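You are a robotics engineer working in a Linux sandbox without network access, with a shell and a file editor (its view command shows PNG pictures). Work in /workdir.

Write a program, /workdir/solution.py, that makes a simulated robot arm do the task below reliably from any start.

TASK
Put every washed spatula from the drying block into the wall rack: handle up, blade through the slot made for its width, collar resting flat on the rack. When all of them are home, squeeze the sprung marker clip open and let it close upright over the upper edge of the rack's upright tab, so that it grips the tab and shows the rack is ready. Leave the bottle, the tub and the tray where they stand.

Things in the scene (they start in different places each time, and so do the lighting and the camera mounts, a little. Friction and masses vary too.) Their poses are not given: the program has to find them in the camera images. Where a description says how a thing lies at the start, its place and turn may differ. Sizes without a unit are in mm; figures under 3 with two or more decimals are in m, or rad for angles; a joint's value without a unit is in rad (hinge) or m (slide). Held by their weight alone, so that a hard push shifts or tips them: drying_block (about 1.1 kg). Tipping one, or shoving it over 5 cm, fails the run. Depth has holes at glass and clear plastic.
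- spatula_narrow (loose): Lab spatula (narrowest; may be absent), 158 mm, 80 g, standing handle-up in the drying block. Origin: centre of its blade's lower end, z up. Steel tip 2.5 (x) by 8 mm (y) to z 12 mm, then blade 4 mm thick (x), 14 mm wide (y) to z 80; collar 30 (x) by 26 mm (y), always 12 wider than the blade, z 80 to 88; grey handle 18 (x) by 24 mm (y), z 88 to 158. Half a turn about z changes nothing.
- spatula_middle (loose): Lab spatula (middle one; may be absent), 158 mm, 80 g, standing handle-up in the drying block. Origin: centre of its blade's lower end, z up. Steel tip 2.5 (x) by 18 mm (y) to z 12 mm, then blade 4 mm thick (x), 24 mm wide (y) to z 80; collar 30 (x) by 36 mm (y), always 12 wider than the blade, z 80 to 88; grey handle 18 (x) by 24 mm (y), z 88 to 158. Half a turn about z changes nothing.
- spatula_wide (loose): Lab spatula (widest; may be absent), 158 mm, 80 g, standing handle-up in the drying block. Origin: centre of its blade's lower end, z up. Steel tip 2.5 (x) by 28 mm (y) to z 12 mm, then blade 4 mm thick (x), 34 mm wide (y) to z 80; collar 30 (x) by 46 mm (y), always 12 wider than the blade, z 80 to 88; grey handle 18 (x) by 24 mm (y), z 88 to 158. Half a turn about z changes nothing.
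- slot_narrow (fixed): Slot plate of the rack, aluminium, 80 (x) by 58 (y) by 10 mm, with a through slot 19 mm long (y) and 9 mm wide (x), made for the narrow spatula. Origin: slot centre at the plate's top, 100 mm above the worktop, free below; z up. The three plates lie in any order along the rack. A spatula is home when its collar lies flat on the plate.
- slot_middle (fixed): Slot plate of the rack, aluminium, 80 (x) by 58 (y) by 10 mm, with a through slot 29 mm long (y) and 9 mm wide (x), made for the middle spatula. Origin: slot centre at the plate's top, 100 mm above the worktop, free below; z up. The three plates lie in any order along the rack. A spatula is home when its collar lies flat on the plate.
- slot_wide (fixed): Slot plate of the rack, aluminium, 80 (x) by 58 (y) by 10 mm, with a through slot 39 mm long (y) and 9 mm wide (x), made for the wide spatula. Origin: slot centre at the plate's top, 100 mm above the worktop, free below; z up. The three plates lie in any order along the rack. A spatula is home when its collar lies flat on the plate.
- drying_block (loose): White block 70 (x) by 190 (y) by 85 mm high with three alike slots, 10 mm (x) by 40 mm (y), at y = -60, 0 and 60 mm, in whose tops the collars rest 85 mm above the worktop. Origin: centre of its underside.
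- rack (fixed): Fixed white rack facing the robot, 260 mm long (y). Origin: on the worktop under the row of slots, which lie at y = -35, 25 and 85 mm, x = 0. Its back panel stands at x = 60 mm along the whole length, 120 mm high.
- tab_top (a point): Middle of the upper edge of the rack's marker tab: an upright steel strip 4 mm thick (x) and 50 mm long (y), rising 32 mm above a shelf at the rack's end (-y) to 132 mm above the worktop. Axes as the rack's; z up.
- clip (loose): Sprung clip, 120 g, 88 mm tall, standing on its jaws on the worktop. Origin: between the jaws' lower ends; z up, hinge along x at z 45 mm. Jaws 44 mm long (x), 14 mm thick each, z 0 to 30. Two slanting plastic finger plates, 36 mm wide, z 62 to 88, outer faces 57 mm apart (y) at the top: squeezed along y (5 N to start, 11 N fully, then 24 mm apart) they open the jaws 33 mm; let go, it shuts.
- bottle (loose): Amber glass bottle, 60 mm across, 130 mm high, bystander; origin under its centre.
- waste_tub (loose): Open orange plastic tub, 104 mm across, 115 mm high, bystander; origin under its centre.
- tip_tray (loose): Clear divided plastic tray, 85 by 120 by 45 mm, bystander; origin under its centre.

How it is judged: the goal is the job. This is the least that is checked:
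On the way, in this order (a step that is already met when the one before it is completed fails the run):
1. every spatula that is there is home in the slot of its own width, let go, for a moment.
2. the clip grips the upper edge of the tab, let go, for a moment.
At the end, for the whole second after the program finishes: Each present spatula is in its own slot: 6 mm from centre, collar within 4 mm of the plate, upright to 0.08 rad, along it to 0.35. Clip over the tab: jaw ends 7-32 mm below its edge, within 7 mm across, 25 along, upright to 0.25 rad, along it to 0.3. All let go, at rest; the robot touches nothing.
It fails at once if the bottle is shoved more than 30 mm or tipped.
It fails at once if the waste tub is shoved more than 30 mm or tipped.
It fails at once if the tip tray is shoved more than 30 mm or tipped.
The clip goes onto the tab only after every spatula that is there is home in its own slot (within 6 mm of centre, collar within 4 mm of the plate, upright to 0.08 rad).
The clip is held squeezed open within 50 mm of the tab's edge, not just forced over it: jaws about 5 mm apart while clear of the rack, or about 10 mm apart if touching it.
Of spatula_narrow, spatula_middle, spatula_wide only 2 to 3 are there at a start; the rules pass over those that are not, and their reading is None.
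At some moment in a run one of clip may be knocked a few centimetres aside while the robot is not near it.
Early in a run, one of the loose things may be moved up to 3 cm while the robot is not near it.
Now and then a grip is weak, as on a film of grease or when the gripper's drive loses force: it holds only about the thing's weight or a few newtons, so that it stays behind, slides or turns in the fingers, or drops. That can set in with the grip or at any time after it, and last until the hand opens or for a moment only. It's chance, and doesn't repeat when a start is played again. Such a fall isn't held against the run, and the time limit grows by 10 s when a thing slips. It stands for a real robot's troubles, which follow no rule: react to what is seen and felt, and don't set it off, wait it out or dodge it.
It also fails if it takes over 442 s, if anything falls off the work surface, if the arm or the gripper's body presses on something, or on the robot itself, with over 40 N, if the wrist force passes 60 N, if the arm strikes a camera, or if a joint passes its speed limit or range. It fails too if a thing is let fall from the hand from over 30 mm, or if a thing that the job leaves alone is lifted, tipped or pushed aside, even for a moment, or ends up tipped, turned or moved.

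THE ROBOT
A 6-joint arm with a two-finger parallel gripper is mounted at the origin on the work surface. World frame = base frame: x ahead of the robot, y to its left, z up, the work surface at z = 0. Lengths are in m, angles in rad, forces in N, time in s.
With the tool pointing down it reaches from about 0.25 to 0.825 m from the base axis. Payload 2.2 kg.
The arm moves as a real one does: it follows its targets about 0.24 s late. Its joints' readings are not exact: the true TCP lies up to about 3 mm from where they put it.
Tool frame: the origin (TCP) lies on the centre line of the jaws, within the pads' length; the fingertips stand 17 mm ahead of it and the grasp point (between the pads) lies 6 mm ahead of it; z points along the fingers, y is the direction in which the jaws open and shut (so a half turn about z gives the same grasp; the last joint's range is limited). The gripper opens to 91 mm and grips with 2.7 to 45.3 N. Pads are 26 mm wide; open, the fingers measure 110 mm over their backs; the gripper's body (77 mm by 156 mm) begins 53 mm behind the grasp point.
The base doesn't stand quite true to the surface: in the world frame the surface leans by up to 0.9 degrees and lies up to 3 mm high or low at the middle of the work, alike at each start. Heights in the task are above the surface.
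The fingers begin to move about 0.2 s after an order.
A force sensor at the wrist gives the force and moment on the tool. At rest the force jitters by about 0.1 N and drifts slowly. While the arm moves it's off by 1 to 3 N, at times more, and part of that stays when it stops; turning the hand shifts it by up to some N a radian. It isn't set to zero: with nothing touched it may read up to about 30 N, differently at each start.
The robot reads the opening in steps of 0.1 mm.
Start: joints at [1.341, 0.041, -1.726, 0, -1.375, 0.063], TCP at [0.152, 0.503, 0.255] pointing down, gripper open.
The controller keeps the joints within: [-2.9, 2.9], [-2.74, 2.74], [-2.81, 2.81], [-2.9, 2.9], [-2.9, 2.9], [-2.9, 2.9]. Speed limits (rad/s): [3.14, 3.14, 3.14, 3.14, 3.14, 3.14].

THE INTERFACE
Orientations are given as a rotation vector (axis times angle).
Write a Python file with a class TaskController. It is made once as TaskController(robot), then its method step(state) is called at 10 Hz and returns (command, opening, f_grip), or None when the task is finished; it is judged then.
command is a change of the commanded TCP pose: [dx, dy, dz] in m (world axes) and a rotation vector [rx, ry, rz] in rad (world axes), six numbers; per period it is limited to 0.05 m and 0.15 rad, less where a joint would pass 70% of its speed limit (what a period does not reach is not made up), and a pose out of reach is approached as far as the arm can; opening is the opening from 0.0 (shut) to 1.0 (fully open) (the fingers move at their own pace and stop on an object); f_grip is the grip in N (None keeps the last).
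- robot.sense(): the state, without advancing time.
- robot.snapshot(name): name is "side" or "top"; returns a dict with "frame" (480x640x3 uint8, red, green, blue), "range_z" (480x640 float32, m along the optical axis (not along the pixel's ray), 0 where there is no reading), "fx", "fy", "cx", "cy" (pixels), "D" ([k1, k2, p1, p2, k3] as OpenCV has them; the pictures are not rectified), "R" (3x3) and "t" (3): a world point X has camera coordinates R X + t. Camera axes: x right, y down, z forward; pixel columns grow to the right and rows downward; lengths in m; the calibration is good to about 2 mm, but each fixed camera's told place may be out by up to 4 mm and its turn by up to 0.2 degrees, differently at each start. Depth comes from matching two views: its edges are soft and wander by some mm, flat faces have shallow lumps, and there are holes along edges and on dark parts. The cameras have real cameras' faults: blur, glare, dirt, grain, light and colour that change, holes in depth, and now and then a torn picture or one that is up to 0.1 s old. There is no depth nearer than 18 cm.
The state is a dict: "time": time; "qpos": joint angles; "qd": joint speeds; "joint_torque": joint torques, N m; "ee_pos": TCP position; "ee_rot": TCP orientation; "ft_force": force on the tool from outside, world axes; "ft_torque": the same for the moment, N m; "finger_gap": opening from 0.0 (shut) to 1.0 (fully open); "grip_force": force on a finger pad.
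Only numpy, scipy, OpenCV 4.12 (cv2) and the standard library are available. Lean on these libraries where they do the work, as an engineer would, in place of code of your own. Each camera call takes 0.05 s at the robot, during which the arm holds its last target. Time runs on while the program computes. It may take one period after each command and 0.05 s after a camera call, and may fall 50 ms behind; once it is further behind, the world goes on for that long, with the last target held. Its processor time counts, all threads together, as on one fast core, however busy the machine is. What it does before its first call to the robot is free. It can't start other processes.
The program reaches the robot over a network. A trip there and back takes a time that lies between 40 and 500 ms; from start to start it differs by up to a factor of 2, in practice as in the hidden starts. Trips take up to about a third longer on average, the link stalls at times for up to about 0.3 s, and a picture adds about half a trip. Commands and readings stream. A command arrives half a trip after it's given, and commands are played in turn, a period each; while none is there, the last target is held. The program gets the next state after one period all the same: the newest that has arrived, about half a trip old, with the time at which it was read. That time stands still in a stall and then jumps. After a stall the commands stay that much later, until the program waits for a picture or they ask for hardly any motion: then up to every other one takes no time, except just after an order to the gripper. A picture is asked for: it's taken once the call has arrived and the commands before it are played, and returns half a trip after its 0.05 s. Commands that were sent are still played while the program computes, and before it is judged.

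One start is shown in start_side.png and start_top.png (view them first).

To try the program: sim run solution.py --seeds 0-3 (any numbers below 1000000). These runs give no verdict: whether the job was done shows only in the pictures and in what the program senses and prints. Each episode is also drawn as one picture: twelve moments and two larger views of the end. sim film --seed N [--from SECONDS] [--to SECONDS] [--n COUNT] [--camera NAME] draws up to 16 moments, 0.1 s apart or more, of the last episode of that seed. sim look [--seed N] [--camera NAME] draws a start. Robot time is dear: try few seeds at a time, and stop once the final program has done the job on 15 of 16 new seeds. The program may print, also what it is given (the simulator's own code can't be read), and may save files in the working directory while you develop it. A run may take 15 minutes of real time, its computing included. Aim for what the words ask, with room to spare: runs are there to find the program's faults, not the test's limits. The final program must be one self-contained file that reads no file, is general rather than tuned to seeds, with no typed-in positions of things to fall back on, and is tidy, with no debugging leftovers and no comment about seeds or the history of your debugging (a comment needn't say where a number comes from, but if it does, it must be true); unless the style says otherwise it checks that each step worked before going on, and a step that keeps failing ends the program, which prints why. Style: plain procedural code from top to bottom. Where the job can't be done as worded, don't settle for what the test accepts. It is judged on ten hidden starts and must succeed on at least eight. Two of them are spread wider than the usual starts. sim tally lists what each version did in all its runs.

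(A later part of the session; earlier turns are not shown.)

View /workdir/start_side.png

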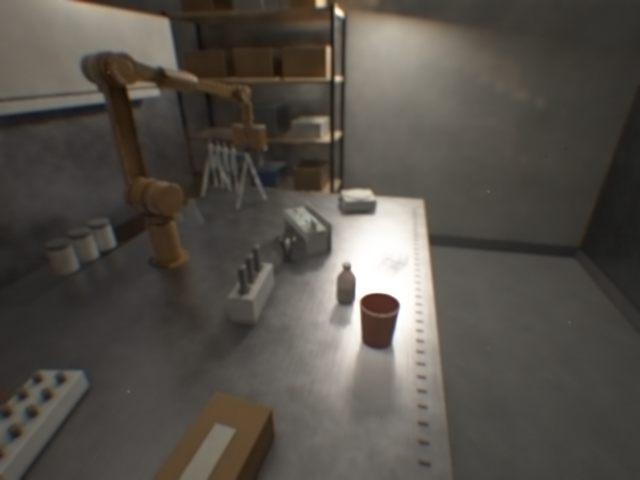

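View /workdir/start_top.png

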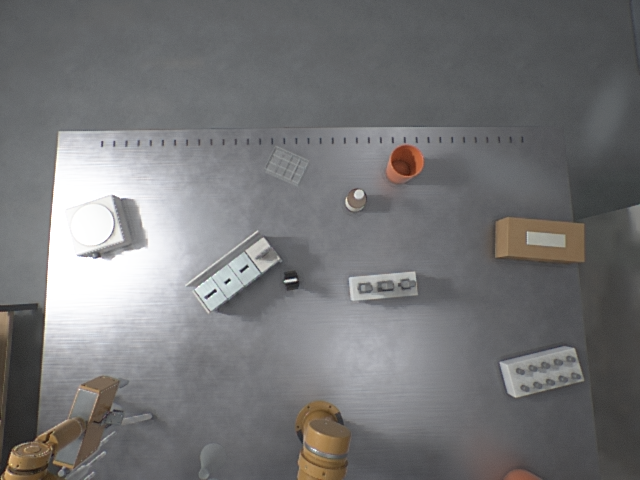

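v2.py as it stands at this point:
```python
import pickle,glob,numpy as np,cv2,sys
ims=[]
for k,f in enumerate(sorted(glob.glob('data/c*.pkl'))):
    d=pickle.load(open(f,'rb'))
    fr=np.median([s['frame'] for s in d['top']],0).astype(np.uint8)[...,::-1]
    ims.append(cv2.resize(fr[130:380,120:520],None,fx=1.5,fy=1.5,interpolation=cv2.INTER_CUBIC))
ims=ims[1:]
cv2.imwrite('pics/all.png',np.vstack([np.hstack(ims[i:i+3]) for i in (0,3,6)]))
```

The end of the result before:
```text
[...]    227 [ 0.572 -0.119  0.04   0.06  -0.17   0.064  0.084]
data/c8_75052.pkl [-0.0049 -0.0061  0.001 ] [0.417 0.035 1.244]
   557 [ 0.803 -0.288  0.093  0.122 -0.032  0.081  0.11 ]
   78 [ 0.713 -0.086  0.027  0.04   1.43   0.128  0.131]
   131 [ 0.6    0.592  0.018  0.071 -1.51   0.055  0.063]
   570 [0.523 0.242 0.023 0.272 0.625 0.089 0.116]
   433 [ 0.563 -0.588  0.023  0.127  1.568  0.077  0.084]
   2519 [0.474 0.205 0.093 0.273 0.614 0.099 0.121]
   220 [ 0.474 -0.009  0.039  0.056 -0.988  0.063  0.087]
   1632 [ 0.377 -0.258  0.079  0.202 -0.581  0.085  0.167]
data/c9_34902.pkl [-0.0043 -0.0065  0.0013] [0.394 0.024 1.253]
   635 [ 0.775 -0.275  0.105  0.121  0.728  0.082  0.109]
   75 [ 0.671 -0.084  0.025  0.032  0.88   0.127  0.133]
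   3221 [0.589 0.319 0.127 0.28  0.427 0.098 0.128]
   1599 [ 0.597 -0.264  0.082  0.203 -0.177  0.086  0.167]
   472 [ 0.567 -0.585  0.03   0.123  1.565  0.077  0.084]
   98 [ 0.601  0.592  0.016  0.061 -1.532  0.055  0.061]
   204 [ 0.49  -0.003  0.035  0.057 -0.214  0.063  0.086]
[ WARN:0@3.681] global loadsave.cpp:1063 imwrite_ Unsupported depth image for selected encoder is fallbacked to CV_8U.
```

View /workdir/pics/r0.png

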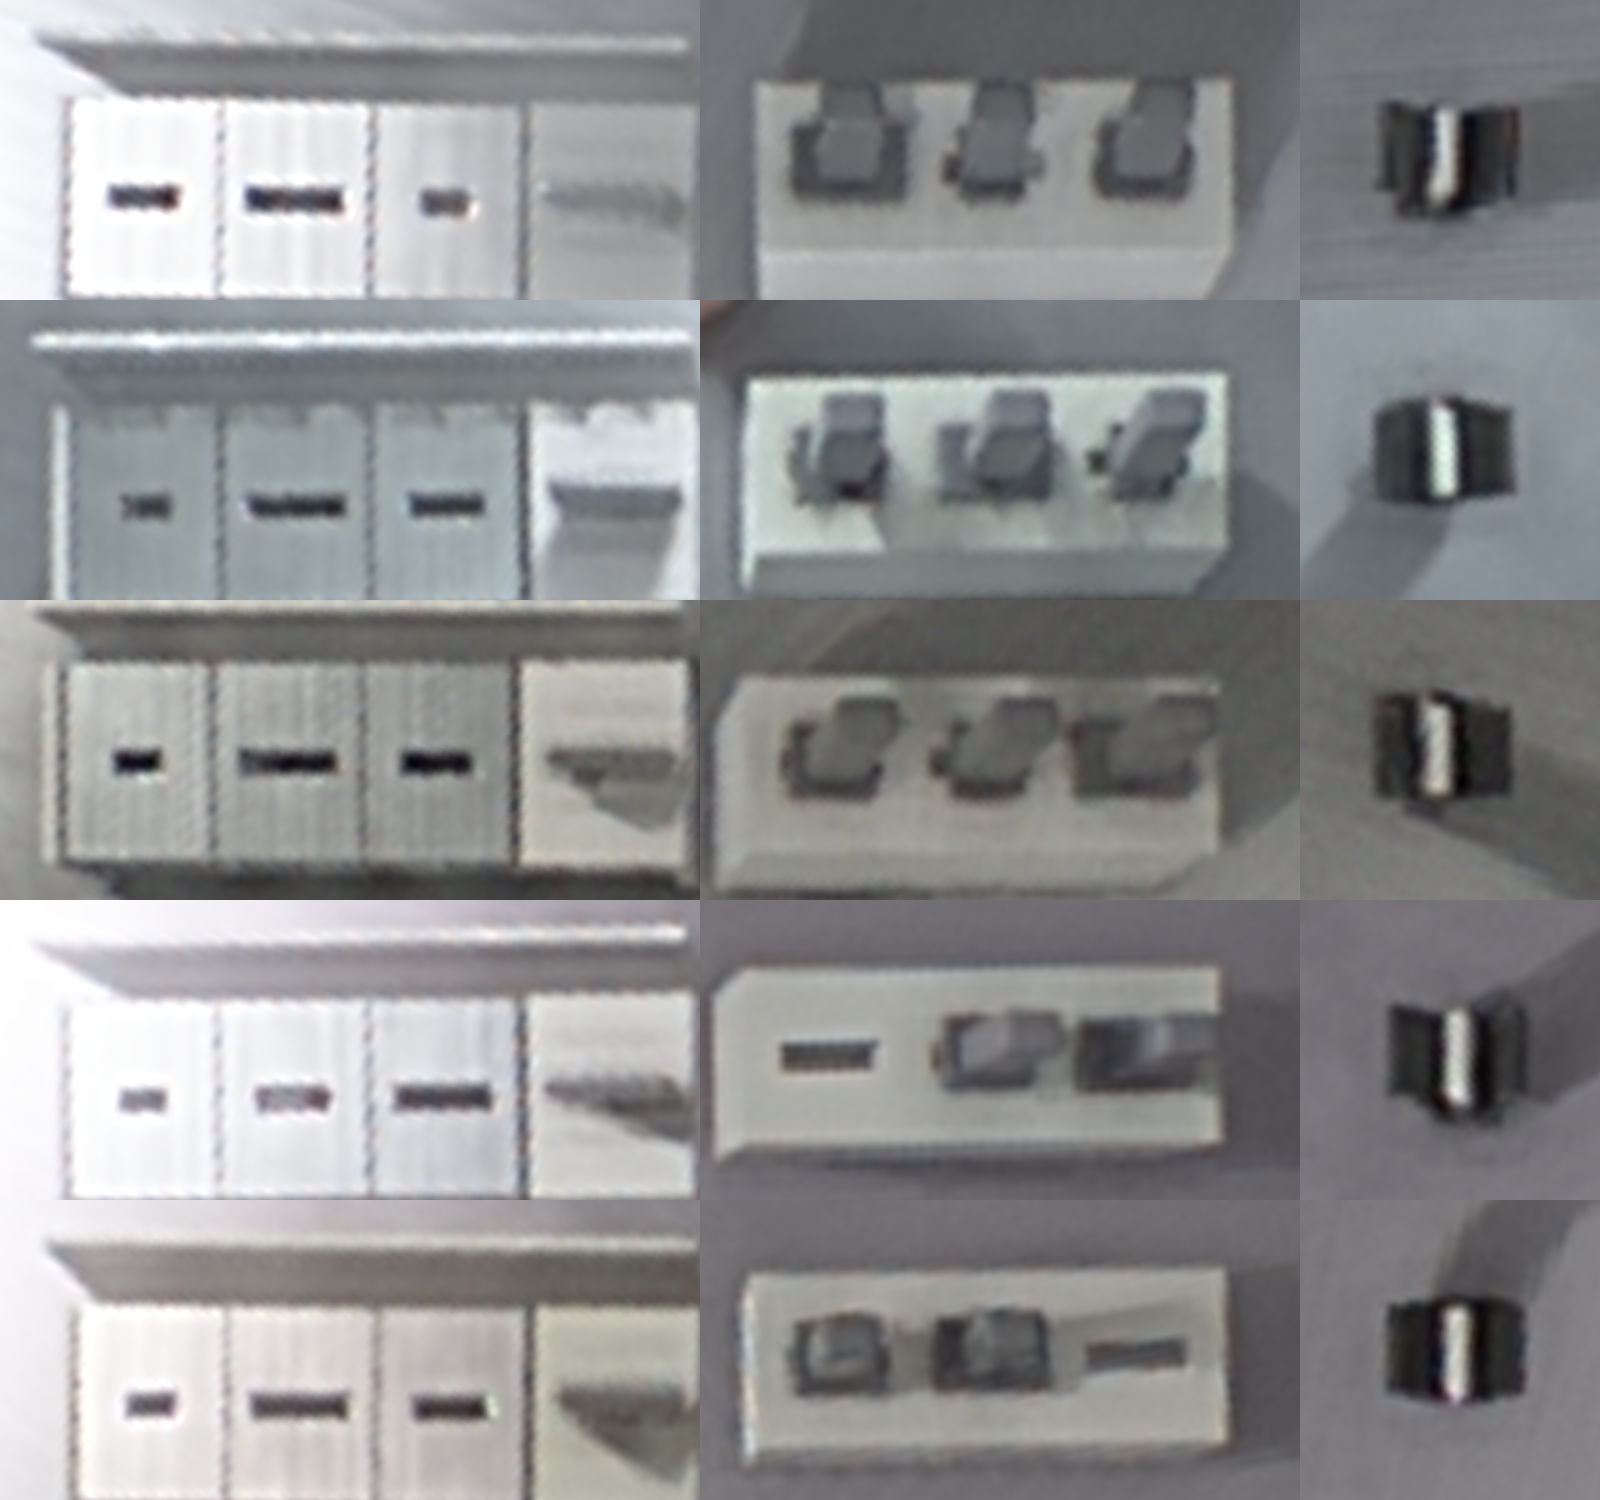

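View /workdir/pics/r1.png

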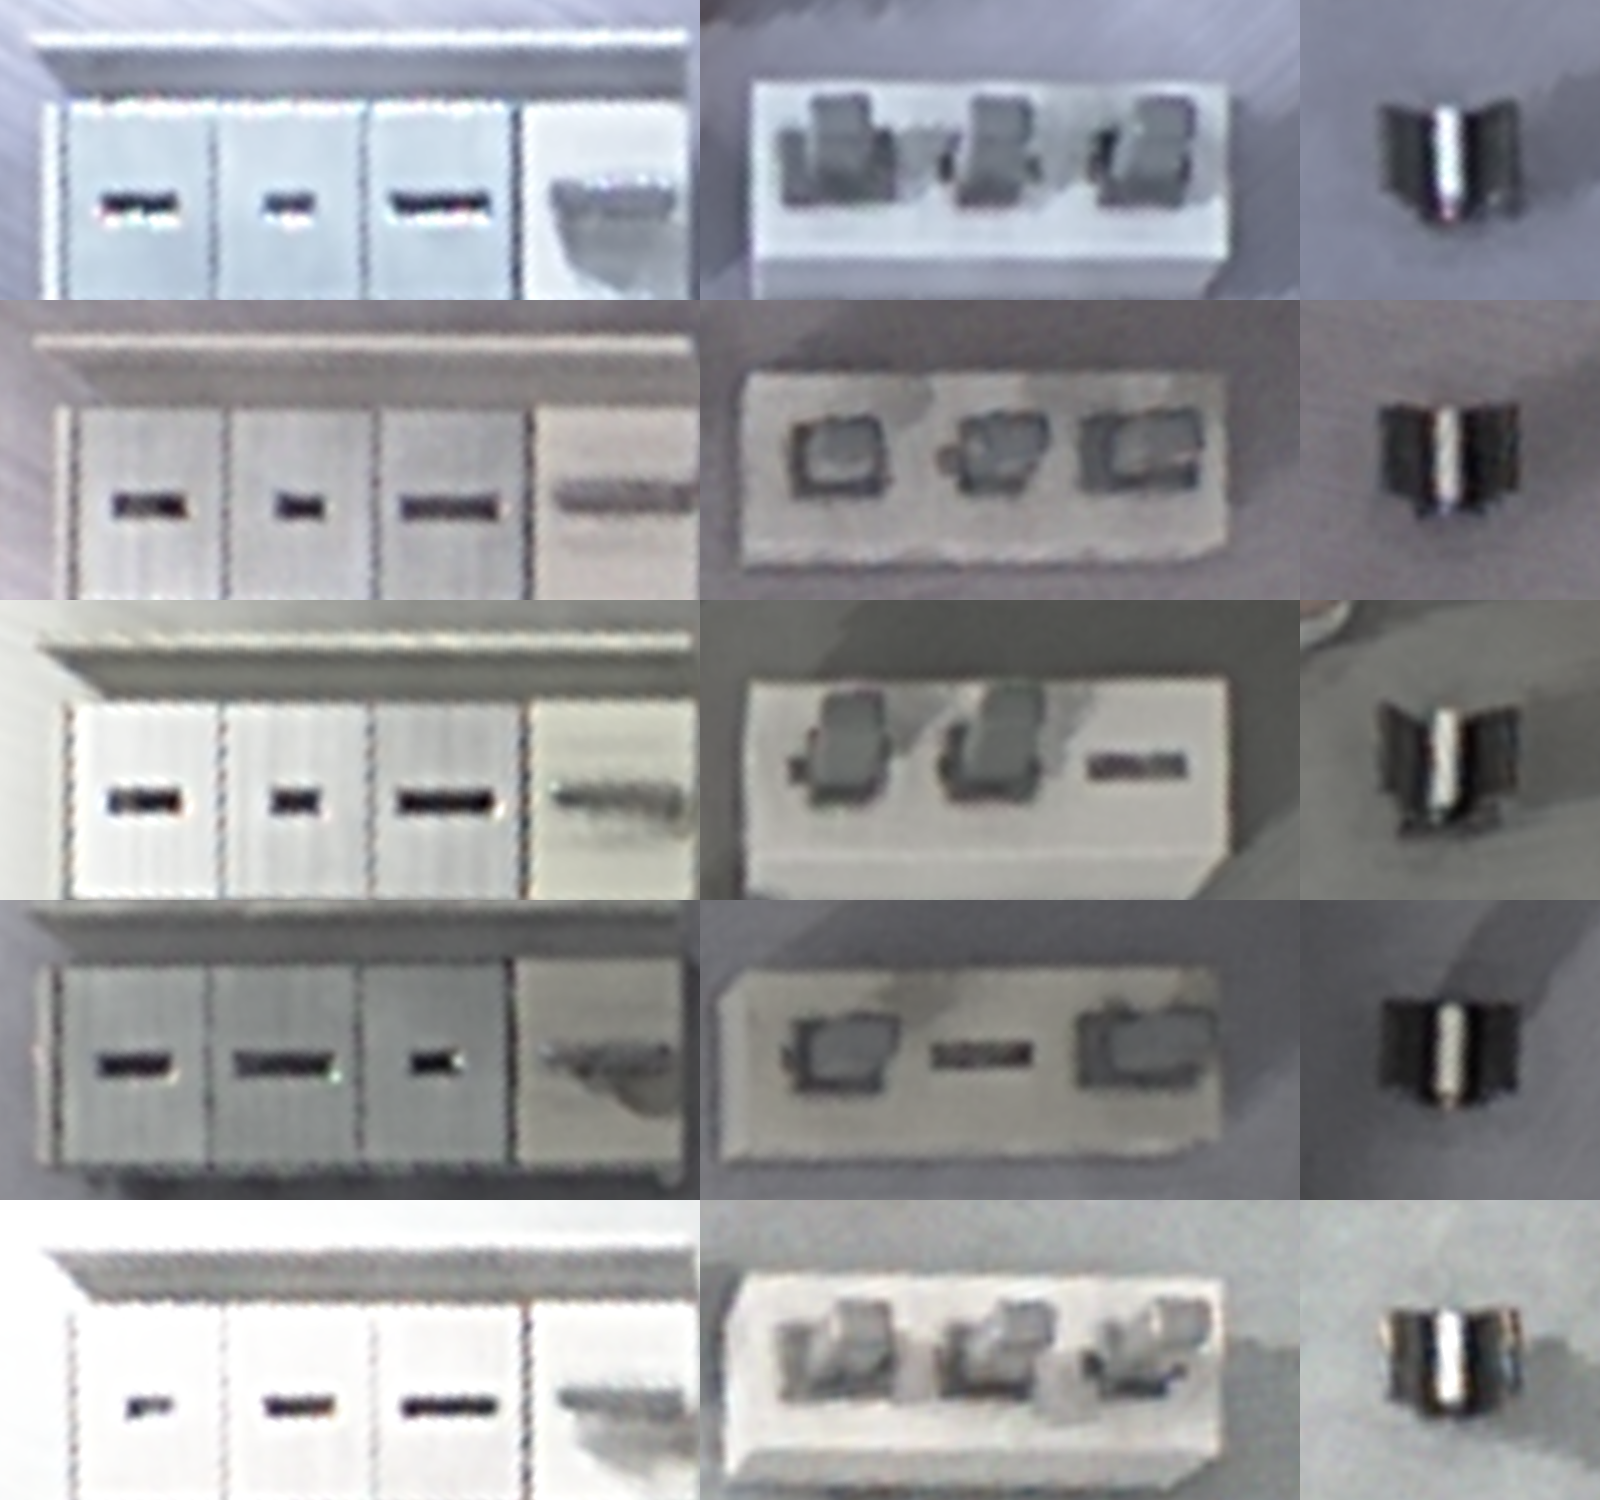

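```bash
cd /workdir; cat > part_head.py <<'E'
"""Rack the washed spatulas, then clamp the marker clip onto the rack's tab.

The top camera finds the things. The fingers then feel for the rack's tab, which
ties the camera's coordinates to the arm's. The job is one generator, run_job(),
that yields a command every control period.

Places are (x, y, height above the worktop); poses are (x, y, yaw); units m, rad, N, s.
"""
import itertools
from types import SimpleNamespace

import cv2
import numpy as np
from scipy import ndimage, optimize
from scipy.spatial.transform import Rotation

NAMES = ("narrow", "middle", "wide")
BLADE_WIDTH = (0.014, 0.024, 0.034)
SLOT_LENGTH = (0.019, 0.029, 0.039)
SPATULA_LENGTH = 0.158
COLLAR_Z = 0.080            # collar's underside above the blade's end
TIP_LENGTH = 0.012
BLOCK_TOP = 0.085
BLOCK_SLOT_Y = (-0.060, 0.0, 0.060)
PLATE_TOP = 0.100
RACK_SLOT_Y = (-0.035, 0.025, 0.085)
TAB_Y = -0.105              # tab's middle along the rack
TAB_TOP = 0.132
TAB_SIZE = (0.004, 0.050)
CLIP_HEIGHT = 0.088


class Failure(Exception):
    """A step that keeps failing; the message says why."""

E
cat > part_vis.py <<'E'

# ---------------------------------------------------------------- seeing

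def turn(yaw):
    return np.array([[np.cos(yaw), -np.sin(yaw)], [np.sin(yaw), np.cos(yaw)]])


def at(pose, x, y):
    """World xy of the point (x, y) of a thing that stands at pose."""
    return pose[:2] + turn(pose[2]) @ [x, y]


def half_turn(angle):
    return (angle + np.pi / 2) % np.pi - np.pi / 2


def surface_z(plane, x, y):
    return plane[0] * x + plane[1] * y + plane[2]


def in_reach(x, y):
    return (x > 0.12) & (np.hypot(x, y) > 0.2) & (np.hypot(x, y) < 0.9) & (abs(y) < 0.65)


def fit_worktop(points):
    x, y, z = points.reshape(-1, 3)[::7].T
    keep = in_reach(x, y) & (x < 0.8) & (abs(y) < 0.5) & (abs(z) < 0.025)
    for _ in range(4):
        plane = np.linalg.lstsq(np.c_[x, y, np.ones_like(x)][keep], z[keep], rcond=None)[0]
        error = z - surface_z(plane, x, y)
        keep &= abs(error) < 2.5 * error[keep].std()
    return plane


def look(robot, plane=None, count=5):
    """Median of several top pictures, with the place of every pixel."""
    shots = [robot.snapshot("top") for _ in range(count)]
    shot = shots[0]
    K = np.array([[shot["fx"], 0, shot["cx"]], [0, shot["fy"], shot["cy"]], [0, 0, 1]])
    greys = [cv2.cvtColor(s["frame"], cv2.COLOR_RGB2GRAY) for s in shots]
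    depths = np.sort([s["range_z"] for s in shots], axis=0)
    holes = (depths == 0).sum(axis=0)
    depth = np.take_along_axis(depths, np.minimum((holes + count) // 2, count - 1)[None], 0)[0]
    depth = np.where(depth > 0, depth, np.nan)
    pixels = np.dstack(np.meshgrid(np.arange(depth.shape[1]), np.arange(depth.shape[0])))
    rays = cv2.undistortPoints(pixels.reshape(-1, 1, 2).astype(np.float32), K, shot["D"])
    in_camera = np.dstack([rays.reshape(pixels.shape) * depth[..., None], depth])
    points = (in_camera - shot["t"]) @ shot["R"]
    if plane is None:
        plane = fit_worktop(points)
    x, y, z = points.transpose(2, 0, 1)
    height = np.where(in_reach(x, y), z - surface_z(plane, x, y), np.nan)
    return SimpleNamespace(
        grey=np.median(greys, axis=0).astype(np.float32), xy=points[..., :2], height=height,
        plane=plane, K=K, D=shot["D"], rvec=cv2.Rodrigues(shot["R"])[0], t=shot["t"],
        eye=-shot["R"].T @ shot["t"])


def grid(half_x, half_y):
    """Millimetre grid about a thing's origin: x along the rows, y along the columns."""
    return np.meshgrid(*(np.arange(-round(h * 1000), round(h * 1000) + 1) / 1000
                         for h in (half_x, half_y)), indexing="ij")


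def rectify(view, pose, height, half_x, half_y):
    """The grey picture resampled on a level grid() at that pose and height."""
    xy = np.dstack(grid(half_x, half_y)) @ turn(pose[2]).T + pose[:2]
    world = np.dstack([xy, height + surface_z(view.plane, xy[..., 0], xy[..., 1])])
    uv = cv2.projectPoints(world.reshape(-1, 3), view.rvec, view.t, view.K, view.D)[0]
    return cv2.remap(view.grey, uv.reshape(xy.shape).astype(np.float32), None, cv2.INTER_CUBIC)


def silhouette(view, pose, height, half_x, half_y, boxes):
    """Upright boxes (x, y, size x, size y, bottom, top) as rectify() would show them."""
    fine = 4
    eye = turn(-pose[2]) @ (view.eye[:2] - pose[:2])
    eye_height = view.eye[2] - surface_z(view.plane, *pose[:2])
    rows, columns = grid(half_x, half_y)[0].shape
    image = np.zeros((rows * fine, columns * fine), np.float32)
    for x, y, size_x, size_y, bottom, top in boxes:
        corners = np.array([
            eye + (np.array([x + i * size_x, y + j * size_y]) - eye) * (eye_height - height) / (eye_height - z)
            for i in (-0.5, 0.5) for j in (-0.5, 0.5) for z in (bottom, top)])
        cells = ((corners + [half_x, half_y]) * 1000 + 0.5) * fine - 0.5
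        cv2.fillConvexPoly(image, cv2.convexHull(np.round(cells[:, ::-1]).astype(np.int32)), 1.0)
    return cv2.GaussianBlur(cv2.resize(image, (columns, rows), interpolation=cv2.INTER_AREA), (0, 0), 1.2)


def match(image, template):
    """Best correlation of the template, and its shift (m) from the image's middle."""
    scores = cv2.matchTemplate(image, template.astype(np.float32), cv2.TM_CCOEFF_NORMED)
    fine = cv2.resize(scores, None, fx=5, fy=5, interpolation=cv2.INTER_CUBIC)
    peak = np.unravel_index(fine.argmax(), fine.shape)
    return float(fine.max()), (peak - (np.array(fine.shape) - 1) / 2) / 5000


def detail(image):
    """Drop the slow shading, so that edges count for more than shadows."""
    return image - cv2.GaussianBlur(image, (0, 0), 4)


def blobs(view, low, high, least=25):
    """Connected patches between two heights, each with its enclosing rectangle."""
    labels, _ = ndimage.label((view.height > low) & (view.height < high))
    found = []
    for number, window in enumerate(ndimage.find_objects(labels), 1):
        inside = labels[window] == number
        if inside.sum() < least:
            continue
        xy, heights = view.xy[window][inside], view.height[window][inside]
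        centre, (width, length), angle = cv2.minAreaRect(xy.astype(np.float32))
        if width > length:
            width, length, angle = length, width, angle + 90
        found.append(SimpleNamespace(pose=np.array([*centre, half_turn(np.radians(angle))]),
                                     width=width, length=length, xy=xy, heights=heights))
    return found


def heights_near(view, pose, half_x, half_y):
    """Heights of the depth points over a rectangle."""
    local = (view.xy - pose[:2]) @ turn(pose[2])
    inside = (abs(local[..., 0]) < half_x) & (abs(local[..., 1]) < half_y) & np.isfinite(view.height)
    return view.height[inside]


def find_rack(view):
    """The rack's pose and, for each spatula kind, the y of its slot; or None."""
    best = None
    for blob in blobs(view, 0.092, 0.108, least=600):
        if not (0.06 < blob.width < 0.15 and 0.16 < blob.length < 0.32):
            continue
        pose = blob.pose.copy()
        if np.cos(pose[2] - np.arctan2(pose[1], pose[0])) < 0:
            pose[2] += np.pi
        for order in itertools.permutations(range(3)):
            slots = [(0, y - RACK_SLOT_Y[1], 0.009, SLOT_LENGTH[kind], PLATE_TOP, PLATE_TOP)
                     for y, kind in zip(RACK_SLOT_Y, order)]
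            template = detail(-silhouette(view, pose, PLATE_TOP, 0.012, 0.087, slots))
            for yaw in pose[2] + np.arange(-0.09, 0.1, 0.03):
                guess = np.array([*at(pose, 0, 0.03), yaw])
                score, shift = match(detail(np.log(rectify(view, guess, PLATE_TOP, 0.045, 0.135) + 20)), template)
                if best is None or score > best[0]:
                    best = score, np.array([*at(guess, *shift), yaw]), order, template
    if best is None or best[0] < 0.45:
        return None
    _, middle, order, template = best

    def fit(yaw):
        guess = np.array([*middle[:2], yaw])
        score, shift = match(detail(np.log(rectify(view, guess, PLATE_TOP, 0.016, 0.091) + 20)), template)
        return score, np.array([*at(guess, shift[0], shift[1] - RACK_SLOT_Y[1]), yaw])

    yaws = middle[2] + np.linspace(-0.03, 0.03, 13)
    scores = np.array([fit(yaw)[0] for yaw in yaws])
    weights = np.maximum(scores - (scores.max() - 0.03), 0)
    return SimpleNamespace(pose=fit(np.average(yaws, weights=weights))[1], score=scores.max(),
                           slot_y=[RACK_SLOT_Y[order.index(kind)] for kind in range(3)])


def find_block(view):
    """The drying block's pose, or None."""
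    for blob in blobs(view, 0.076, 0.094, least=500):
        if 0.06 < blob.width < 0.095 and 0.17 < blob.length < 0.215:
            return blob.pose
    return None


def match_spatula(view, pose, seat, slot_size):
    """For each kind: (score, xy) of a spatula whose collar rests near pose at height seat."""
    image = detail(rectify(view, pose, seat, 0.030, 0.042))
    results = []
    for width in BLADE_WIDTH:
        boxes = [(0, 0, *slot_size, seat, seat), (0, 0, 0.030, width + 0.012, seat, seat + 0.008),
                 (0, 0, 0.018, 0.024, seat, seat + SPATULA_LENGTH - COLLAR_Z)]
        template = detail(-silhouette(view, pose, seat, 0.030, 0.042, boxes))[7:-7, 13:-13]
        score, shift = match(image, template)
        results.append((score, at(pose, *shift)))
    return results


def handle_stands(view, pose, seat):
    """Whether a handle rises to its full height over a slot at pose."""
    top = seat + SPATULA_LENGTH - COLLAR_Z
    heights = heights_near(view, pose, 0.018, 0.026)
    return np.sum(abs(heights - top) < 0.015) >= 10


def find_spatulas(view, block, kinds):
    """{kind: pose} of the spatulas in the block, each being one of the given kinds."""
    slots = [np.array([*at(block, 0, y), block[2]]) for y in BLOCK_SLOT_Y]
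    fits = [match_spatula(view, slot, BLOCK_TOP, (0.010, 0.040))
            for slot in slots if handle_stands(view, slot, BLOCK_TOP)]
    scores = np.array([[fit[kind][0] for kind in kinds] for fit in fits]).reshape(len(fits), len(kinds))
    rows, columns = optimize.linear_sum_assignment(scores, maximize=True)
    return {kinds[j]: np.array([*fits[i][kinds[j]][1], block[2]]) for i, j in zip(rows, columns)}


def find_clip(view):
    """Pose of the clip standing on the worktop, or None. Its hinge shows as a bright bar."""
    best = None
    for blob in blobs(view, 0.040, 0.2, least=90):
        if not (blob.width < 0.06 and 0.045 < blob.length < 0.08 and 0.07 < np.percentile(blob.heights, 95) < 0.1):
            continue
        for yaw in blob.pose[2] + np.arange(-np.pi / 2, np.pi / 2, 0.04):
            guess = np.array([*blob.pose[:2], yaw])
            body = silhouette(view, guess, 0.05, 0.030, 0.036,
                              [(0, 0, 0.044, 0.028, 0, 0.03), (0, 0, 0.036, 0.036, 0.03, 0.062),
                               (0, 0.025, 0.036, 0.006, 0.084, 0.088), (0, -0.025, 0.036, 0.006, 0.084, 0.088),
                               (0, 0, 0.036, 0.048, 0.07, 0.075)])
            hinge = silhouette(view, guess, 0.05, 0.030, 0.036, [(0, 0, 0.040, 0.008, 0.048, 0.048)])
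            score, shift = match(rectify(view, guess, 0.05, 0.040, 0.046), 1.6 * hinge - body)
            if best is None or score > best[0]:
                best = score, np.array([*at(guess, *shift), half_turn(yaw)])
    print('clip',best[0])
    return best[1] if best is not None and best[0] > 0.5 else None

E
cat > t1.py <<'E'
import pickle,glob,time
exec(open('part_head.py').read()+open('part_vis.py').read())
class R:
    def __init__(s,f): s.d=pickle.load(open(f,'rb'))['top']; s.i=0
    def snapshot(s,n): s.i+=1; return s.d[s.i%len(s.d)]
np.set_printoptions(precision=4,suppress=True,linewidth=200)
rows=[]
for f in sorted(glob.glob('data/c*.pkl')):
    r=R(f);t=[time.process_time()]
    v=look(r);t.append(time.process_time())
    rk=find_rack(v);t.append(time.process_time())
    b=find_block(v);sp=find_spatulas(v,b,[0,1,2]);t.append(time.process_time())
    c=find_clip(v);t.append(time.process_time())
    print(f,np.diff(t).round(2),rk.pose,round(rk.score,2),rk.slot_y,b,c)
    for y in BLOCK_SLOT_Y:
        s=np.array([*at(b,0,y),b[2]])
        if handle_stands(v,s,BLOCK_TOP):
            m=match_spatula(v,s,BLOCK_TOP,(.01,.04)); k=np.argmax([a[0] for a in m])
            loc=(v.xy-s[:2])@turn(s[2]); q=(v.height>.155)&(abs(loc[...,0])<.025)&(abs(loc[...,1])<.028)
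            print('   ',y,np.round([a[0] for a in m],2),k,(turn(-b[2])@(m[k][1]-s[:2])*1000).round(1),(loc[q].mean(0)*1000).round(1),q.sum())
    loc=(v.xy-rk.pose[:2])@turn(rk.pose[2]); q=(v.height>.108)&(abs(loc[...,0])<.025)&(abs(loc[...,1]+.1)<.05)
    print('   tab',loc[q].mean(0)*1000,loc[q].min(0)*1000,loc[q].max(0)*1000)
    def big(i):
        i=cv2.cvtColor(cv2.resize(np.clip(i,0,255).astype(np.uint8),None,fx=3,fy=3,interpolation=cv2.INTER_CUBIC),cv2.COLOR_GRAY2BGR);return i
    def box(i,x,y,sx,sy):
        h,w=i.shape[:2];cv2.rectangle(i,(int(w/2+(y-sy/2)*3000),int(h/2+(x-sx/2)*3000)),(int(w/2+(y+sy/2)*3000),int(h/2+(x+sx/2)*3000)),(0,0,255),1)
    A=big(rectify(v,rk.pose,.1,.035,.14));[box(A,0,rk.slot_y[k],.009,SLOT_LENGTH[k]) for k in range(3)]
    B=big(rectify(v,b,.093,.035,.1));[box(B,*(turn(-b[2])@(p[:2]-b[:2])),.03,BLADE_WIDTH[k]+.012) for k,p in sp.items()]
    C=big(rectify(v,c,.05,.035,.04));box(C,0,0,.04,.008)
    rows.append(np.hstack([A,B,C]))
cv2.imwrite('pics/t1.png',np.vstack(rows))
E
python3 t1.py
```

View /workdir/pics/t1.png

```text
clip 0.9231526851654053
data/c0_1487.pkl [0.13 0.32 0.04 0.21] [0.4653 0.3811 0.3554] 0.88 [-0.035, 0.085, 0.025] [ 0.4853 -0.3414 -1.0747] [ 0.5107 -0.1006 -0.1361]
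    -0.06 [0.44 0.72 0.46] 1 [1.2 0.2] [-1.9  5.4] 38
    0.0 [0.74 0.48 0.26] 0 [1.6 0.8] [-2.2  2.8] 36
    0.06 [0.26 0.39 0.75] 2 [ 4.  -2.2] [-1.1  0.1] 29
   tab [   0.5601 -106.0531] [  -3.5347 -130.3997] [  7.2472 -79.7421]
clip 0.8577077388763428
data/c1_35952.pkl [0.11 0.32 0.04 0.21] [0.5433 0.3494 0.4363] 0.83 [0.085, -0.035, 0.025] [ 0.5737 -0.268  -0.5313] [ 0.4375 -0.0756  0.8319]
    -0.06 [0.69 0.47 0.23] 0 [1.4 0.4] [-1.3  1.5] 28
    0.0 [0.3  0.42 0.64] 2 [ 0.6 -1.6] [-0.7 -1. ] 32
    0.06 [0.46 0.69 0.37] 1 [0.4 0.6] [-3.1  3.1] 29
   tab [  -0.0829 -105.3601] [  -5.4202 -128.9991] [  9.1093 -79.049 ]
clip 0.8221986293792725
data/c2_90432.pkl [0.1  0.33 0.04 0.21] [0.4501 0.2663 0.4512] 0.79 [0.085, -0.035, 0.025] [ 0.4048 -0.3432 -0.7368] [ 0.4107 -0.1605  0.3392]
    -0.06 [0.42 0.53 0.74] 2 [ 2.2 -0.4] [-0.4  3.3] 31
    0.0 [0.68 0.51 0.37] 0 [ 0.6 -0.6] [-4.3  1.9] 33
    0.06 [0.53 0.71 0.52] 1 [0.6 0.2] [-2.2  3.7] 33
   tab [   0.6434 -105.0144] [  -4.1898 -130.7155] [  7.4151 -79.0331]
clip 0.8381170034408569
data/c3_45225.pkl [0.08 0.3  0.04 0.23] [0.4696 0.3778 0.3493] 0.89 [0.085, 0.025, -0.035] [ 0.528  -0.2601 -0.0141] [ 0.5737  0.0055 -0.5304]
    -0.06 [0.46 0.65 0.76] 2 [ 0.4 -1.2] [-1.2  2.3] 25
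    0.0 [0.66 0.75 0.64] 1 [ 0.6 -1.2] [0.3 0.5] 29
   tab [   1.3238 -103.5501] [  -3.714  -128.6205] [  9.5012 -81.1896]
clip 0.911201000213623
data/c4_32039.pkl [0.09 0.32 0.03 0.22] [0.5084 0.3388 0.5568] 0.88 [0.085, -0.035, 0.025] [ 0.4964 -0.1638 -0.1807] [ 0.4195  0.0124 -1.3246]
    0.0 [0.45 0.62 0.76] 2 [ 1.6 -0.2] [1.9 2.5] 25
    0.06 [0.56 0.73 0.62] 1 [-1.   0.4] [-0.6  0.1] 25
   tab [   1.0543 -104.5391] [  -3.7242 -129.8912] [  8.9662 -76.4731]
clip 0.8233672380447388
data/c5_75190.pkl [0.1  0.32 0.04 0.21] [0.5638 0.2637 0.5143] 0.76 [0.025, 0.085, -0.035] [ 0.5594 -0.2419 -0.742 ] [ 0.5031 -0.1006 -0.9783]
    -0.06 [0.51 0.67 0.51] 1 [-0.6  0.4] [-4.3  1.1] 35
    0.0 [0.54 0.52 0.36] 0 [-0.2  1.6] [-3.5  5.1] 32
    0.06 [0.25 0.41 0.77] 2 [-0.2  1.6] [-2.2  2.6] 32
   tab [   1.258 -104.928] [  -4.841  -129.0833] [ 10.5508 -80.2539]
clip 0.9290984272956848
data/c6_33250.pkl [0.09 0.42 0.05 0.33] [0.4979 0.4192 0.5388] 0.86 [0.025, 0.085, -0.035] [ 0.507  -0.1793 -0.2411] [0.5246 0.0287 0.2763]
    -0.06 [0.43 0.51 0.73] 2 [1.8 1.4] [-0.6  2.4] 26
    0.0 [0.79 0.6  0.44] 0 [ 0.6 -0. ] [0.4 1.7] 28
    0.06 [0.48 0.76 0.52] 1 [-0.6  1.4] [-2.7  3.9] 29
   tab [   2.2091 -105.4322] [  -2.8355 -131.5998] [ 12.3428 -75.2167]
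clip 0.8446981310844421
data/c7_43792.pkl [0.12 0.33 0.04 0.32] [0.4734 0.2865 0.3992] 0.84 [0.025, 0.085, -0.035] [ 0.5458 -0.3125 -0.702 ] [ 0.5709 -0.1181 -0.1932]
    0.0 [0.52 0.74 0.49] 1 [1.4 0.4] [-2.2  3.3] 33
    0.06 [0.68 0.54 0.31] 0 [ 0.4 -0.2] [-2.3 -0. ] 40
   tab [   1.6279 -106.8662] [  -3.4807 -131.134 ] [  8.9815 -81.1096]
clip 0.8916710019111633
data/c8_75052.pkl [0.13 0.56 0.04 0.33] [0.4682 0.204  0.6197] 0.81 [-0.035, 0.085, 0.025] [ 0.3775 -0.2512 -0.5804] [ 0.4751 -0.0099 -1.0208]
    -0.06 [0.47 0.6  0.74] 2 [ 3.2 -0.6] [1.  3.2] 32
    0.06 [0.64 0.77 0.54] 1 [ 0.6 -0.4] [1.1 2.8] 36
   tab [   0.9521 -103.9745] [  -4.1553 -130.226 ] [  6.4347 -79.7094]
clip 0.8262511491775513
data/c9_34902.pkl [0.1  0.31 0.04 0.21] [0.5706 0.3056 0.4302] 0.75 [0.085, 0.025, -0.035] [ 0.5926 -0.2576 -0.1546] [ 0.4877 -0.0027 -0.1819]
    -0.06 [0.61 0.45 0.35] 0 [-0.4  0.6] [0.4 4.9] 29
    0.0 [0.51 0.63 0.46] 1 [1.2 0.2] [-1.6  1.5] 33
    0.06 [0.33 0.53 0.68] 2 [1.8 0.4] [-0.4  3.4] 35
   tab [   1.3623 -104.7735] [  -3.5935 -129.4168] [ 10.5384 -77.5491]
```

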